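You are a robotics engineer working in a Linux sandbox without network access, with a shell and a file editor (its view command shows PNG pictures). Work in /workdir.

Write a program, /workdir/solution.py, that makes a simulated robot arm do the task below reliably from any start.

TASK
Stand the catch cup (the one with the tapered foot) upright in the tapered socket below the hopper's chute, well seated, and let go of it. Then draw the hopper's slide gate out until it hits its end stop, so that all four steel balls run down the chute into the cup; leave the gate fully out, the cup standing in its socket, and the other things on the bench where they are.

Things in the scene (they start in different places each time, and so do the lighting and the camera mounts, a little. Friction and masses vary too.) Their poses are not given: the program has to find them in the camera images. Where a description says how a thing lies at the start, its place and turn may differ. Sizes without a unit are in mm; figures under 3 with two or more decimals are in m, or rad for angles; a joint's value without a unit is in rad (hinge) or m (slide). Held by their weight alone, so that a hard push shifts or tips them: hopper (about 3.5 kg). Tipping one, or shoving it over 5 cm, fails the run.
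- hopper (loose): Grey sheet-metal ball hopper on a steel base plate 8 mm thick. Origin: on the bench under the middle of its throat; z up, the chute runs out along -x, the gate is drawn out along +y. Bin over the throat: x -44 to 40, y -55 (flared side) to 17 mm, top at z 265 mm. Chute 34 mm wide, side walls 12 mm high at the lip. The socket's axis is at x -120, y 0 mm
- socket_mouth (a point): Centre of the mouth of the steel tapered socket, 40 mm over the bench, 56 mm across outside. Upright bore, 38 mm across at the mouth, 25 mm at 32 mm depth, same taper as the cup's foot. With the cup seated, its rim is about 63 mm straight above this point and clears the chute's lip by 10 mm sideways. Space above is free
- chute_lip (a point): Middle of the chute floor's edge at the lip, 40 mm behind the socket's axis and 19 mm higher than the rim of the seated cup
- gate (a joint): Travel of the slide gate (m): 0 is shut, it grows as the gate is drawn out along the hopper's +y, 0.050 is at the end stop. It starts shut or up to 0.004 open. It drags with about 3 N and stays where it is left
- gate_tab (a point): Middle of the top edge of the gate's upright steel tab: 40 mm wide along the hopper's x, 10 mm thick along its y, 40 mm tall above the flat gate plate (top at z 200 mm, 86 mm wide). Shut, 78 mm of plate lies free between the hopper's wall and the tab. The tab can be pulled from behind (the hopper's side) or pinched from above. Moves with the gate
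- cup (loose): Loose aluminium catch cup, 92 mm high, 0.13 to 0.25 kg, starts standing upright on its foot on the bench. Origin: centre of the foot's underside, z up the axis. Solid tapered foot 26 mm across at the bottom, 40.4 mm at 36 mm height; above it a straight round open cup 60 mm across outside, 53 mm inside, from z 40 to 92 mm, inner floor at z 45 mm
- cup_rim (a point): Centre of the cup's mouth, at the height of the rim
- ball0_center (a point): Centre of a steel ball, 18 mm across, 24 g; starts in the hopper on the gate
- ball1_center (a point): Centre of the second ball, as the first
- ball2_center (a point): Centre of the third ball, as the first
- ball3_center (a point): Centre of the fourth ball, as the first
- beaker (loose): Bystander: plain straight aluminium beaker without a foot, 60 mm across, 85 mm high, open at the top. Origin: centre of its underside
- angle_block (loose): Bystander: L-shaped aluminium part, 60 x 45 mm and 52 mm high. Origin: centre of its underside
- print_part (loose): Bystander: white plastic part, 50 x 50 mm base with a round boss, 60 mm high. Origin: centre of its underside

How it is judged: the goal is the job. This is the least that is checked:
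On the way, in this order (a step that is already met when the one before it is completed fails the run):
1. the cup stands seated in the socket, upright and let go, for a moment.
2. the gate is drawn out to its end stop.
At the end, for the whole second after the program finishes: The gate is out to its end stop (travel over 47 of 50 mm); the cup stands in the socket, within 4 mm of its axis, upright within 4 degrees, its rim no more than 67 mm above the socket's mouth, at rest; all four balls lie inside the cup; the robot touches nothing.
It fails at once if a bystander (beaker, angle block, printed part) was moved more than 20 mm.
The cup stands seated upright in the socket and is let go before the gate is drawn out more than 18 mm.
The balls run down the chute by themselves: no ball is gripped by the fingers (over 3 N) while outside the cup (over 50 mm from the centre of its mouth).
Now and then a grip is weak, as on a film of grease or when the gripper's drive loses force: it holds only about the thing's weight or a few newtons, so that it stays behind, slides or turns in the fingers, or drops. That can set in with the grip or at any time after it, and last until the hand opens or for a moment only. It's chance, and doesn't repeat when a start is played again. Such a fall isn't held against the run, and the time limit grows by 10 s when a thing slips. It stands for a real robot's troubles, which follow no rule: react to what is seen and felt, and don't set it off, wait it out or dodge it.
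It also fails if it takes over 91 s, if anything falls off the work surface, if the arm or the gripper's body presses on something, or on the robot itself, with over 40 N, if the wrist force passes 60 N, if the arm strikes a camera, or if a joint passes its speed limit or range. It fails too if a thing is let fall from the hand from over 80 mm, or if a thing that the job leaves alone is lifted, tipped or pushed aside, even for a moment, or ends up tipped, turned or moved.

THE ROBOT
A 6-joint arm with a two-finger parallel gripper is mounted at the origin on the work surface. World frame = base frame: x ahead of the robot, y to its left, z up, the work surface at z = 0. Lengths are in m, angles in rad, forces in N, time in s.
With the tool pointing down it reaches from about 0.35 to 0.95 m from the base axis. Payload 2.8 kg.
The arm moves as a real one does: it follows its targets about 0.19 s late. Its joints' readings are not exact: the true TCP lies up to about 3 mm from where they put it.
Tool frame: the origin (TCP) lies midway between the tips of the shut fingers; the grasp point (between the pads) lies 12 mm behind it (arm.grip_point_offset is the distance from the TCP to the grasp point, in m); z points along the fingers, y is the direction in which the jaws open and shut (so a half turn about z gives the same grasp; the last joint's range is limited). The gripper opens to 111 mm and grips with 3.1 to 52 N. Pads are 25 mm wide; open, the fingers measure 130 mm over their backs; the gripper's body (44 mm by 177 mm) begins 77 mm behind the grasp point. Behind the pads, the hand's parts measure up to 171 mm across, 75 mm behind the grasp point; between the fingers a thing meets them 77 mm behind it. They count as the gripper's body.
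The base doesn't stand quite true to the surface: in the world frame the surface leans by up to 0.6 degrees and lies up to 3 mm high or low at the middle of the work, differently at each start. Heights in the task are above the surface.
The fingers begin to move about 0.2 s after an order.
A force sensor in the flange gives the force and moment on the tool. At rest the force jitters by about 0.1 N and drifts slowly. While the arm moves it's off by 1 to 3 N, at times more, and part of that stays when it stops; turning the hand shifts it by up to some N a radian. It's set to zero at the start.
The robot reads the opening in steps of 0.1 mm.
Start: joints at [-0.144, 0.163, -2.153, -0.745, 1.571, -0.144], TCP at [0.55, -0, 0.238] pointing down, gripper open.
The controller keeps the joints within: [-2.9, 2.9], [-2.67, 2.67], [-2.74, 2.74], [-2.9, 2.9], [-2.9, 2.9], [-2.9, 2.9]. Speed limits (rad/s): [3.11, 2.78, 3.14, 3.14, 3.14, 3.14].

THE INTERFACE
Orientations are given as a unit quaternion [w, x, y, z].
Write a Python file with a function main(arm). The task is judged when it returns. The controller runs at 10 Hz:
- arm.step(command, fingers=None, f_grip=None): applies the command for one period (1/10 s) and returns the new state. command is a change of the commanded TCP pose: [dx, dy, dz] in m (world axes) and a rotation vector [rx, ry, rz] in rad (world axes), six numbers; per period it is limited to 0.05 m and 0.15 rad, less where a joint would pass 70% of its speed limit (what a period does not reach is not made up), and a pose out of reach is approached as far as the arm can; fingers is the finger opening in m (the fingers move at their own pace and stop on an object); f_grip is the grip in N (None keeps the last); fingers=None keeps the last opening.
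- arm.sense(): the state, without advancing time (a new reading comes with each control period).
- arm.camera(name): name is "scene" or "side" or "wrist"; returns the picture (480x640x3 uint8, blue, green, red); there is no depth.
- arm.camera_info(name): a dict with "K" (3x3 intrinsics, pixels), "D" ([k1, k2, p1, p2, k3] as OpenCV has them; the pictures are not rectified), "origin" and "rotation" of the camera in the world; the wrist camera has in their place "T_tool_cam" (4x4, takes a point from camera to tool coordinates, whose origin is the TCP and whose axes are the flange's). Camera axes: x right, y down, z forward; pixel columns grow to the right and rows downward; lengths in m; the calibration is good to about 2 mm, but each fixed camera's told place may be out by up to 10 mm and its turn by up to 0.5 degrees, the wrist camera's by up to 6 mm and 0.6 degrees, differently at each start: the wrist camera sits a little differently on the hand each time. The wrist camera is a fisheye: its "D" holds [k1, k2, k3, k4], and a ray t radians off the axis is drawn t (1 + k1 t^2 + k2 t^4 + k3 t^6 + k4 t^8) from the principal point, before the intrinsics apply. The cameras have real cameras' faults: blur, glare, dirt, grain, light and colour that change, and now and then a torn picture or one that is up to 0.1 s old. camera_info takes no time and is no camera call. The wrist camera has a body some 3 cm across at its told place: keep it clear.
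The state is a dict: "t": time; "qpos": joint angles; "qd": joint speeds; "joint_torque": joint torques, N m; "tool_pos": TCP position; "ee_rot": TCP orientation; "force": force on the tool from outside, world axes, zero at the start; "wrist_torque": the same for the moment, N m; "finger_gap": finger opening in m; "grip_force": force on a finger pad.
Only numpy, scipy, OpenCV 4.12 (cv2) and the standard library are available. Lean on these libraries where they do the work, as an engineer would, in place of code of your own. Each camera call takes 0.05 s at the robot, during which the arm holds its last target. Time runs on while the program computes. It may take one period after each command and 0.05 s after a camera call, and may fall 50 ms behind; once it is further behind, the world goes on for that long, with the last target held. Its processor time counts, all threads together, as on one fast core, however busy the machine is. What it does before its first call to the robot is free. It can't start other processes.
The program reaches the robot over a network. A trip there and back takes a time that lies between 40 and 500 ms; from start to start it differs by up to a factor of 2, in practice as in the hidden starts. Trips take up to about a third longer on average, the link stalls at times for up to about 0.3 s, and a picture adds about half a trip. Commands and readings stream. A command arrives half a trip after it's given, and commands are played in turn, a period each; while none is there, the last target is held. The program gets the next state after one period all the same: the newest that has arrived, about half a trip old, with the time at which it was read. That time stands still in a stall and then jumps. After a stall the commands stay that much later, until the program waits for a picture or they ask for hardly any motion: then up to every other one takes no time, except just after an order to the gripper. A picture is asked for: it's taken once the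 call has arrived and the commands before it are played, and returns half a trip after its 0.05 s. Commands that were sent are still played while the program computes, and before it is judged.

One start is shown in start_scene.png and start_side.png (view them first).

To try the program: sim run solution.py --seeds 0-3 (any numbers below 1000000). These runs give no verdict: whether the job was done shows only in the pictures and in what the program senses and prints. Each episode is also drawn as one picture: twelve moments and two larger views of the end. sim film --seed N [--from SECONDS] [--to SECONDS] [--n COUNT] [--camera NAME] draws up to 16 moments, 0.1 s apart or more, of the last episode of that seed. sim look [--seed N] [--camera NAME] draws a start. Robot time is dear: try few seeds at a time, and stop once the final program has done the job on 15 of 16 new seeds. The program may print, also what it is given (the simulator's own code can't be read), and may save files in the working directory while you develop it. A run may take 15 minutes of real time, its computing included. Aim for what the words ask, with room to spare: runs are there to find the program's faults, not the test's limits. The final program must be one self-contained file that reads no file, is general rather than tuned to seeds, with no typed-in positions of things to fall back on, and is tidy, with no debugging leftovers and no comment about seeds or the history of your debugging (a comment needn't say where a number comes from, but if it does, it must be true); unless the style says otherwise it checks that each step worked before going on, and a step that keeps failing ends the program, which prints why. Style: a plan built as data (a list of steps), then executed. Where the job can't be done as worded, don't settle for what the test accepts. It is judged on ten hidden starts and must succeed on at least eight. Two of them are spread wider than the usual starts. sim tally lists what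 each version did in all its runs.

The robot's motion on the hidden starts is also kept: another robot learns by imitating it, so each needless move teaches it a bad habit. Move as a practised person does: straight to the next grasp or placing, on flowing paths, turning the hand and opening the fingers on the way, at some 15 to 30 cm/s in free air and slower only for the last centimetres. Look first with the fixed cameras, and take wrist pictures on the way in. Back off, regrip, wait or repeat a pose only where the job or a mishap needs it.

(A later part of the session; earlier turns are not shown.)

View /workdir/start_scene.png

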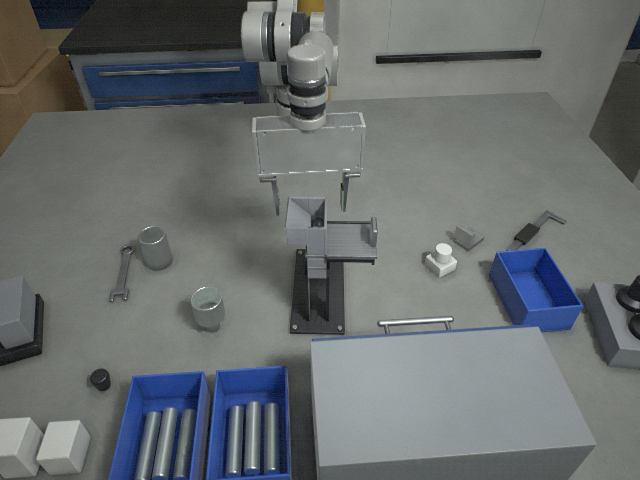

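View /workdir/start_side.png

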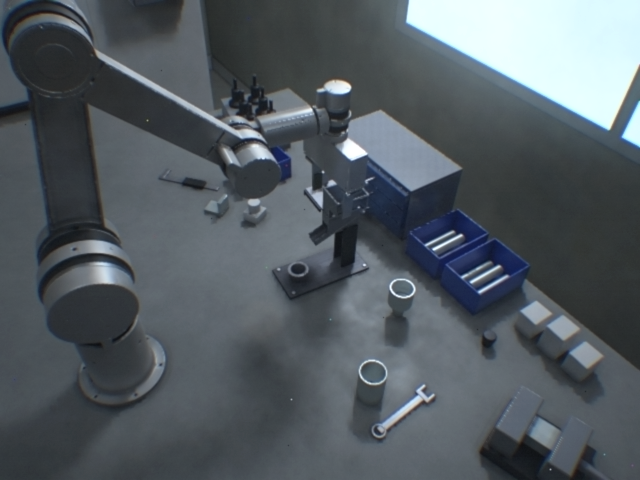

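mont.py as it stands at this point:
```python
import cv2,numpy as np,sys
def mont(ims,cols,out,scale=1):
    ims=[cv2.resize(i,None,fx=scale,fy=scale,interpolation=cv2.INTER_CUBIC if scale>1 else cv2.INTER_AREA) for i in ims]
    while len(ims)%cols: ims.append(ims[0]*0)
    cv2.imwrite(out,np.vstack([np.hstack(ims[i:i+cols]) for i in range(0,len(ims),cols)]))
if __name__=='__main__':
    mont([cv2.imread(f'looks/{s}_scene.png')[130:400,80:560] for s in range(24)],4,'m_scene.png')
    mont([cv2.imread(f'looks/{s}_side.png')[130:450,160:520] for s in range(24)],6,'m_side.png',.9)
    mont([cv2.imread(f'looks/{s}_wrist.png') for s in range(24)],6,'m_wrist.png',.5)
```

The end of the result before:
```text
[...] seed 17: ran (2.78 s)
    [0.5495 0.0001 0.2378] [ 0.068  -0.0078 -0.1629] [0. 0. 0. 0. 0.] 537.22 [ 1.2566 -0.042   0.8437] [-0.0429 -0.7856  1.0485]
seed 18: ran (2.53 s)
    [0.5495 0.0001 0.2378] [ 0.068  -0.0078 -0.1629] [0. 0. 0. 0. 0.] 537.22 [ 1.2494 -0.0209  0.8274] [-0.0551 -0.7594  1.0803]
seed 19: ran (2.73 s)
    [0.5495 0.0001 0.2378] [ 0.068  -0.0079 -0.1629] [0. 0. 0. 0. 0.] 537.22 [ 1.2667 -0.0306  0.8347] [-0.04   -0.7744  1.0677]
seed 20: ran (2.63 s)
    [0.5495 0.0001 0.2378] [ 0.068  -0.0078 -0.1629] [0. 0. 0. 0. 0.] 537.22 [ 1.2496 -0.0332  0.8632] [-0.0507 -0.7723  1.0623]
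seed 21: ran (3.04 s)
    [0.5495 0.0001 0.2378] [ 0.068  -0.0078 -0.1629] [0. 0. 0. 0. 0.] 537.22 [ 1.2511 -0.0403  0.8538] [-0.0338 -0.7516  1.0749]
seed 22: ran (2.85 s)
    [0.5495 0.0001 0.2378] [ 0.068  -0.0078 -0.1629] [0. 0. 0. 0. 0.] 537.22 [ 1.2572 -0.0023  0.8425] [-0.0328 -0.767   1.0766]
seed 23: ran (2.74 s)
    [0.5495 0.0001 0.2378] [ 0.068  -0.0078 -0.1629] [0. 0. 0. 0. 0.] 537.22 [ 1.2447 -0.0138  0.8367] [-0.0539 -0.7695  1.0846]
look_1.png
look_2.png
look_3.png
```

```bash
cd /workdir; cat > z.py <<'E'
import pickle,cv2,numpy as np
from mont import mont
L=lambda s:pickle.load(open(f'data/s{s}.pkl','rb'))
def av(d,c): return (np.mean(d['img'][c],0)).astype(np.uint8)
ims=[]
for s,(x,y) in ((2,(240,165)),(19,(250,185)),(22,(265,170))): ims.append(av(L(s),'side')[y:y+180,x:x+160])
for s,(x,y) in ((1,(250,170)),(8,(290,170)),(4,(230,180))): ims.append(av(L(s),'scene')[y:y+180,x:x+160])
mont(ims,3,'z.png',4)
mont([av(L(s),'wrist') for s in (2,6,9,15,23,4)],3,'z2.png',1)
E
python3 z.py
```

View /workdir/z.png

View /workdir/z2.png

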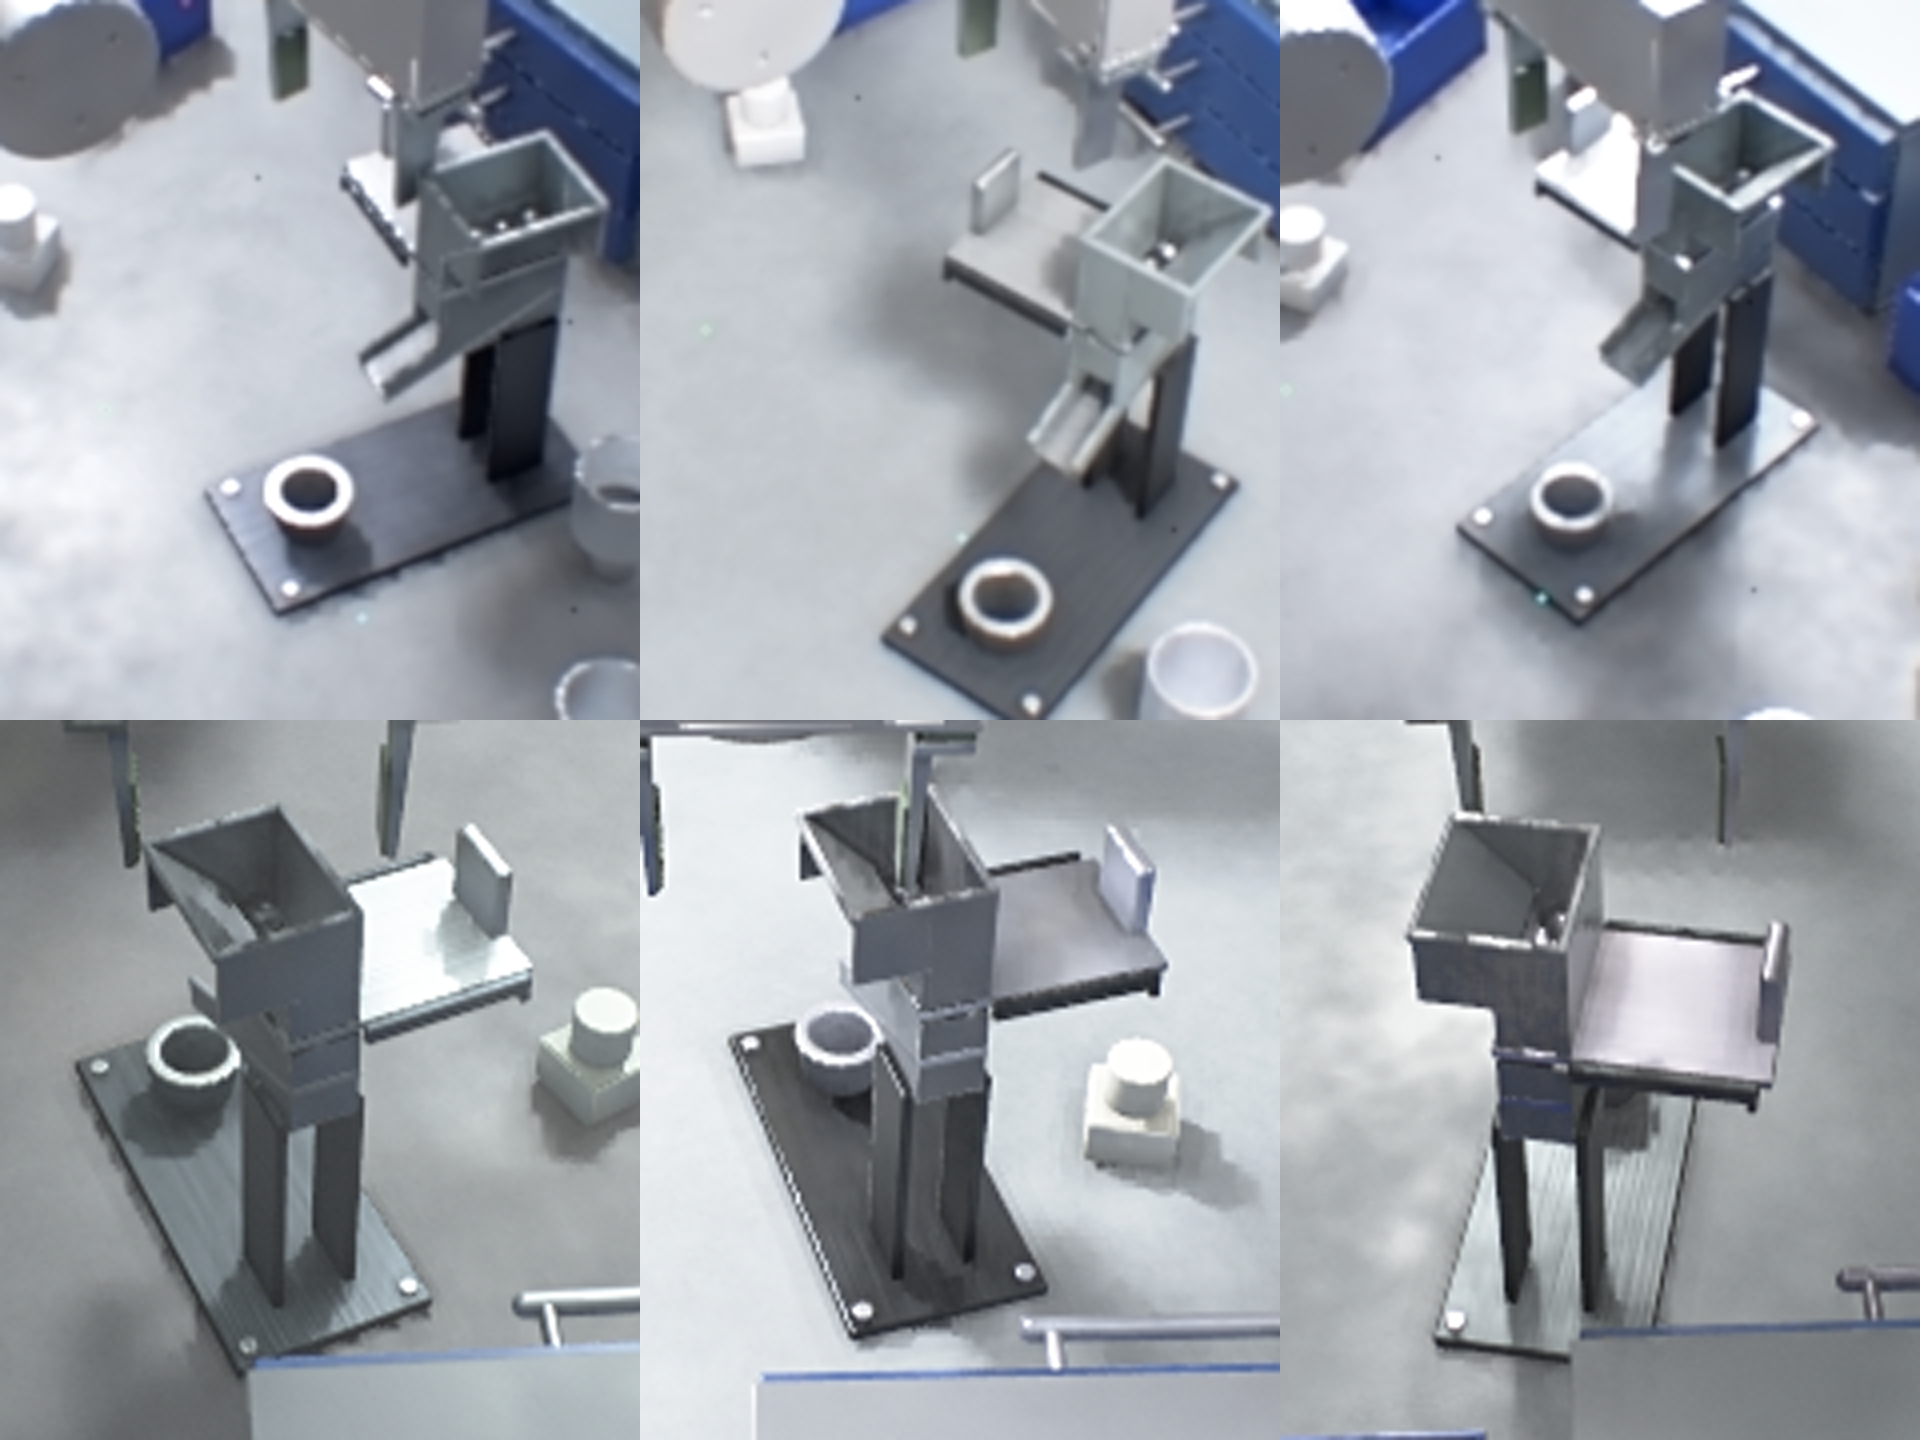

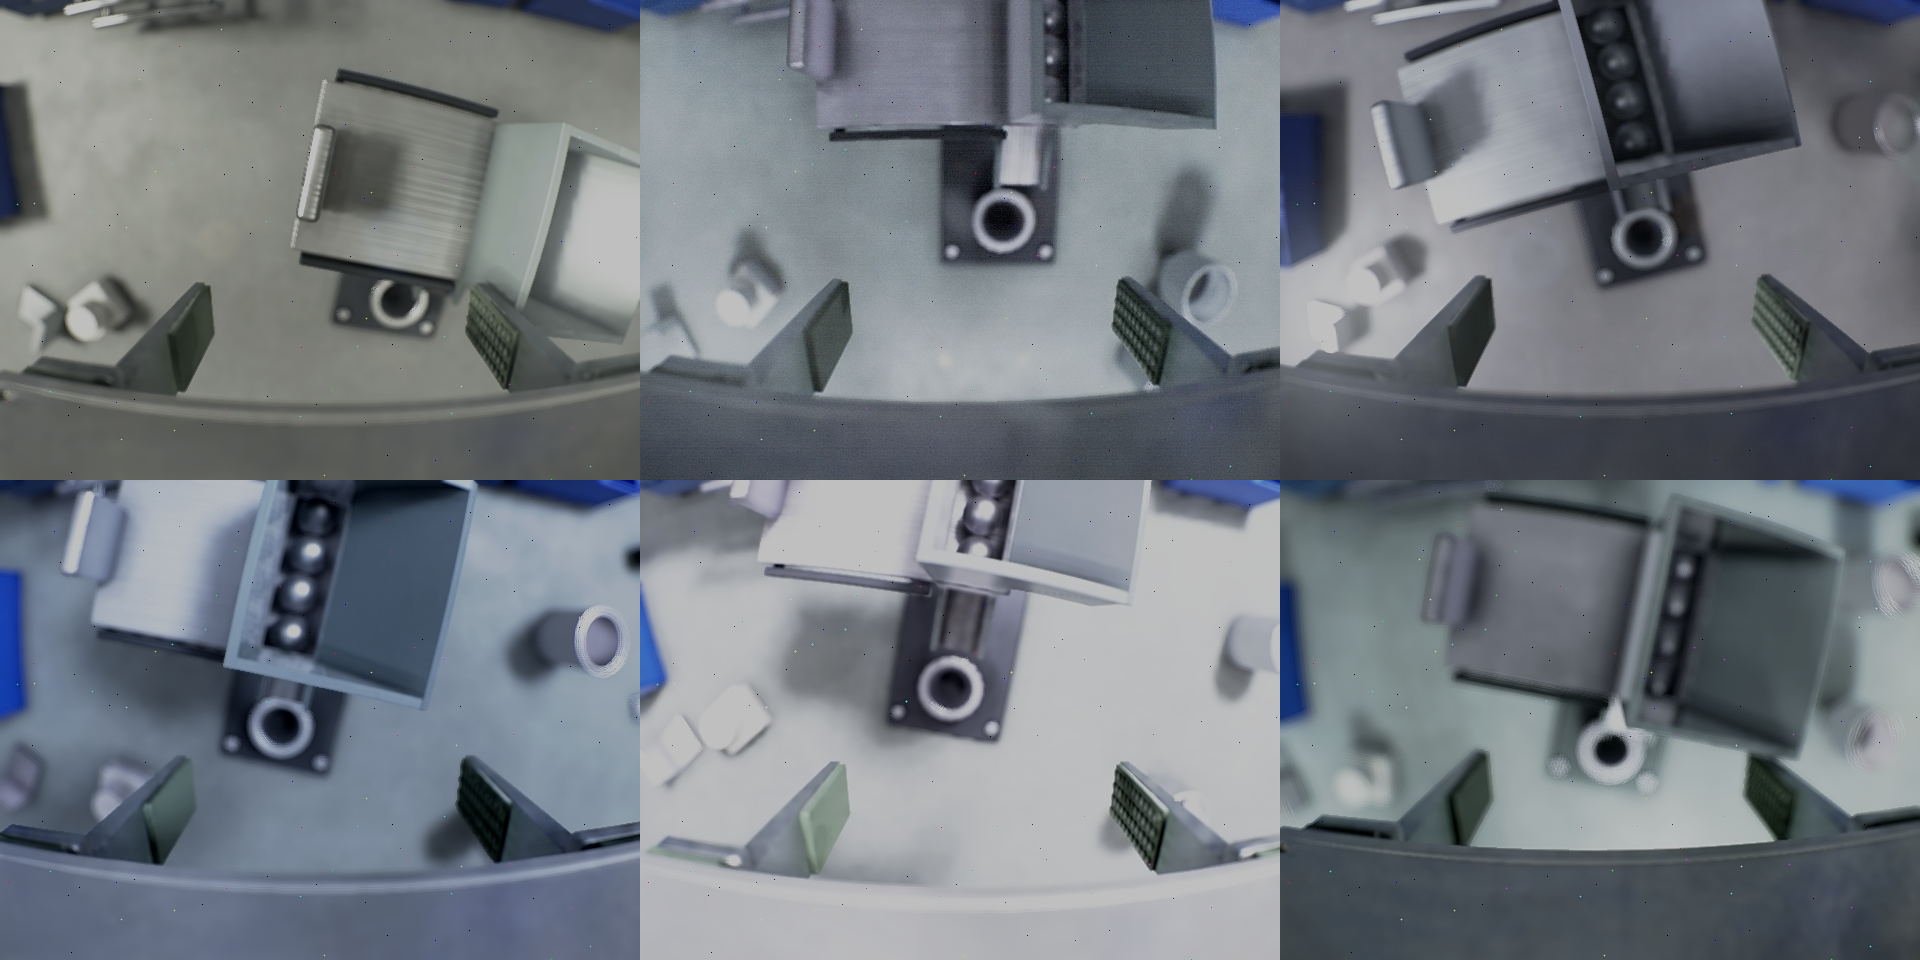

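```bash
cd /workdir; cat > z.py <<'E'
import pickle,cv2,numpy as np
from mont import mont
from scipy.spatial.transform import Rotation as Rot
np.set_printoptions(precision=1,suppress=True)
L=lambda s:pickle.load(open(f'data/s{s}.pkl','rb'))
def av(d,c): return (np.mean(d['img'][c],0)).astype(np.uint8)
def bp(d,c,uv,z):
    i=d['info'][c];R=Rot.from_quat(i['rotation'],scalar_first=True).as_matrix()
    r=R@np.linalg.inv(i['K'])@[*uv,1];return (i['origin']+r*(z/1e3-i['origin'][2])/r[2])*1e3
def meas(s,c,org,off,pts):
    d=L(s);P={k:bp(d,c,((u-off[0]+.5)/4-.5+org[0],(v-off[1]+.5)/4-.5+org[1]),z) for k,(u,v,z) in pts.items()}
    ex=P['b']-P['a'];ex[2]=0;ex/=np.linalg.norm(ex);ey=np.array([-ex[1],ex[0],0]);o=P['s']+120*ex
    print(s,o,np.degrees(np.arctan2(ex[1],ex[0])))
    for k,p in P.items():print(' ',k,np.array([(p-o)@ex,(p-o)@ey,p[2]]))
meas(22,'side',(265,170),(1280,0),dict(a=(1580,617,8),b=(1818,422,8),c=(1457,524,8),s=(1572,496,40),leg=(1720,448,8),leg2=(1758,422,8),bolt=(1584,595,10),bin=(1833,142,265),bin2=(1735,205,265),lip=(1636,384,122)))
meas(8,'scene',(290,170),(640,720),dict(a=(729,1035,8),b=(853,1328,8),c=(1046,1284,8),s=(837,1036,40),leg=(893,1278,8),leg1=(905,1276,8),leg2=(975,1260,8),bin=(852,920,265),bin2=(999,890,265),g=(1166,962,200),t=(1150,868,240),t2=(1112,826,240),r=(1078,855,200)))
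ims=[]
for s in (2,6,15,23):
    d=L(s);im=cv2.resize(av(d,'wrist'),None,fx=3,fy=3,interpolation=cv2.INTER_CUBIC);i=d['info']['wrist'];T=np.linalg.inv(i['T_tool_cam'])
    for sg in(-1,1):
        P=np.array([[12.5,55.5*sg,-40],[12.5,55.5*sg,0],[-12.5,55.5*sg,0],[-12.5,55.5*sg,-40]])/1e3
        P=P@T[:3,:3].T+T[:3,3];uv=cv2.fisheye.projectPoints(P[None],np.zeros(3),np.zeros(3),i['K'],i['D'])[0][0]
        cv2.polylines(im,[np.int32(uv*3+1)],True,(0,0,255))
    ims.append(im[780:1260])
mont(ims,1,'z.png')
E
python3 z.py
```

View /workdir/z.png

```text
22 [617.1 -34.5  40. ] 9.772194989675208
  a [-167.   -52.9    8. ]
  b [ 63.2 -52.9   8. ]
  c [-169.3   54.9    8. ]
  s [-120.    0.   40.]
  leg [ -0.7 -21.7   8. ]
  leg2 [ 34.8 -24.3   8. ]
  bolt [-154.1  -43.9   10. ]
  bin [ 42.3 -52.1 265. ]
  bin2 [-39.7 -47.8 265. ]
  lip [-79.  -13.6 122. ]
8 [580.2  64.   40. ] 15.368302908077345
  a [-172.4  -50.1    8. ]
  b [ 56.4 -50.1   8. ]
  c [59.2 55.2  8. ]
  s [-120.    0.   40.]
  leg [ 31.7 -19.5   8. ]
  leg1 [ 32.3 -13.1   8. ]
  leg2 [33.2 25.9  8. ]
  bin [ 37.8 -48.9 265. ]
  bin2 [ 38.   19.7 265. ]
  g [ 38.9 108.5 200. ]
  t [ 16.1 106.1 240. ]
  t2 [-19.  102.9 240. ]
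  r [-49.1 102.5 200. ]
```

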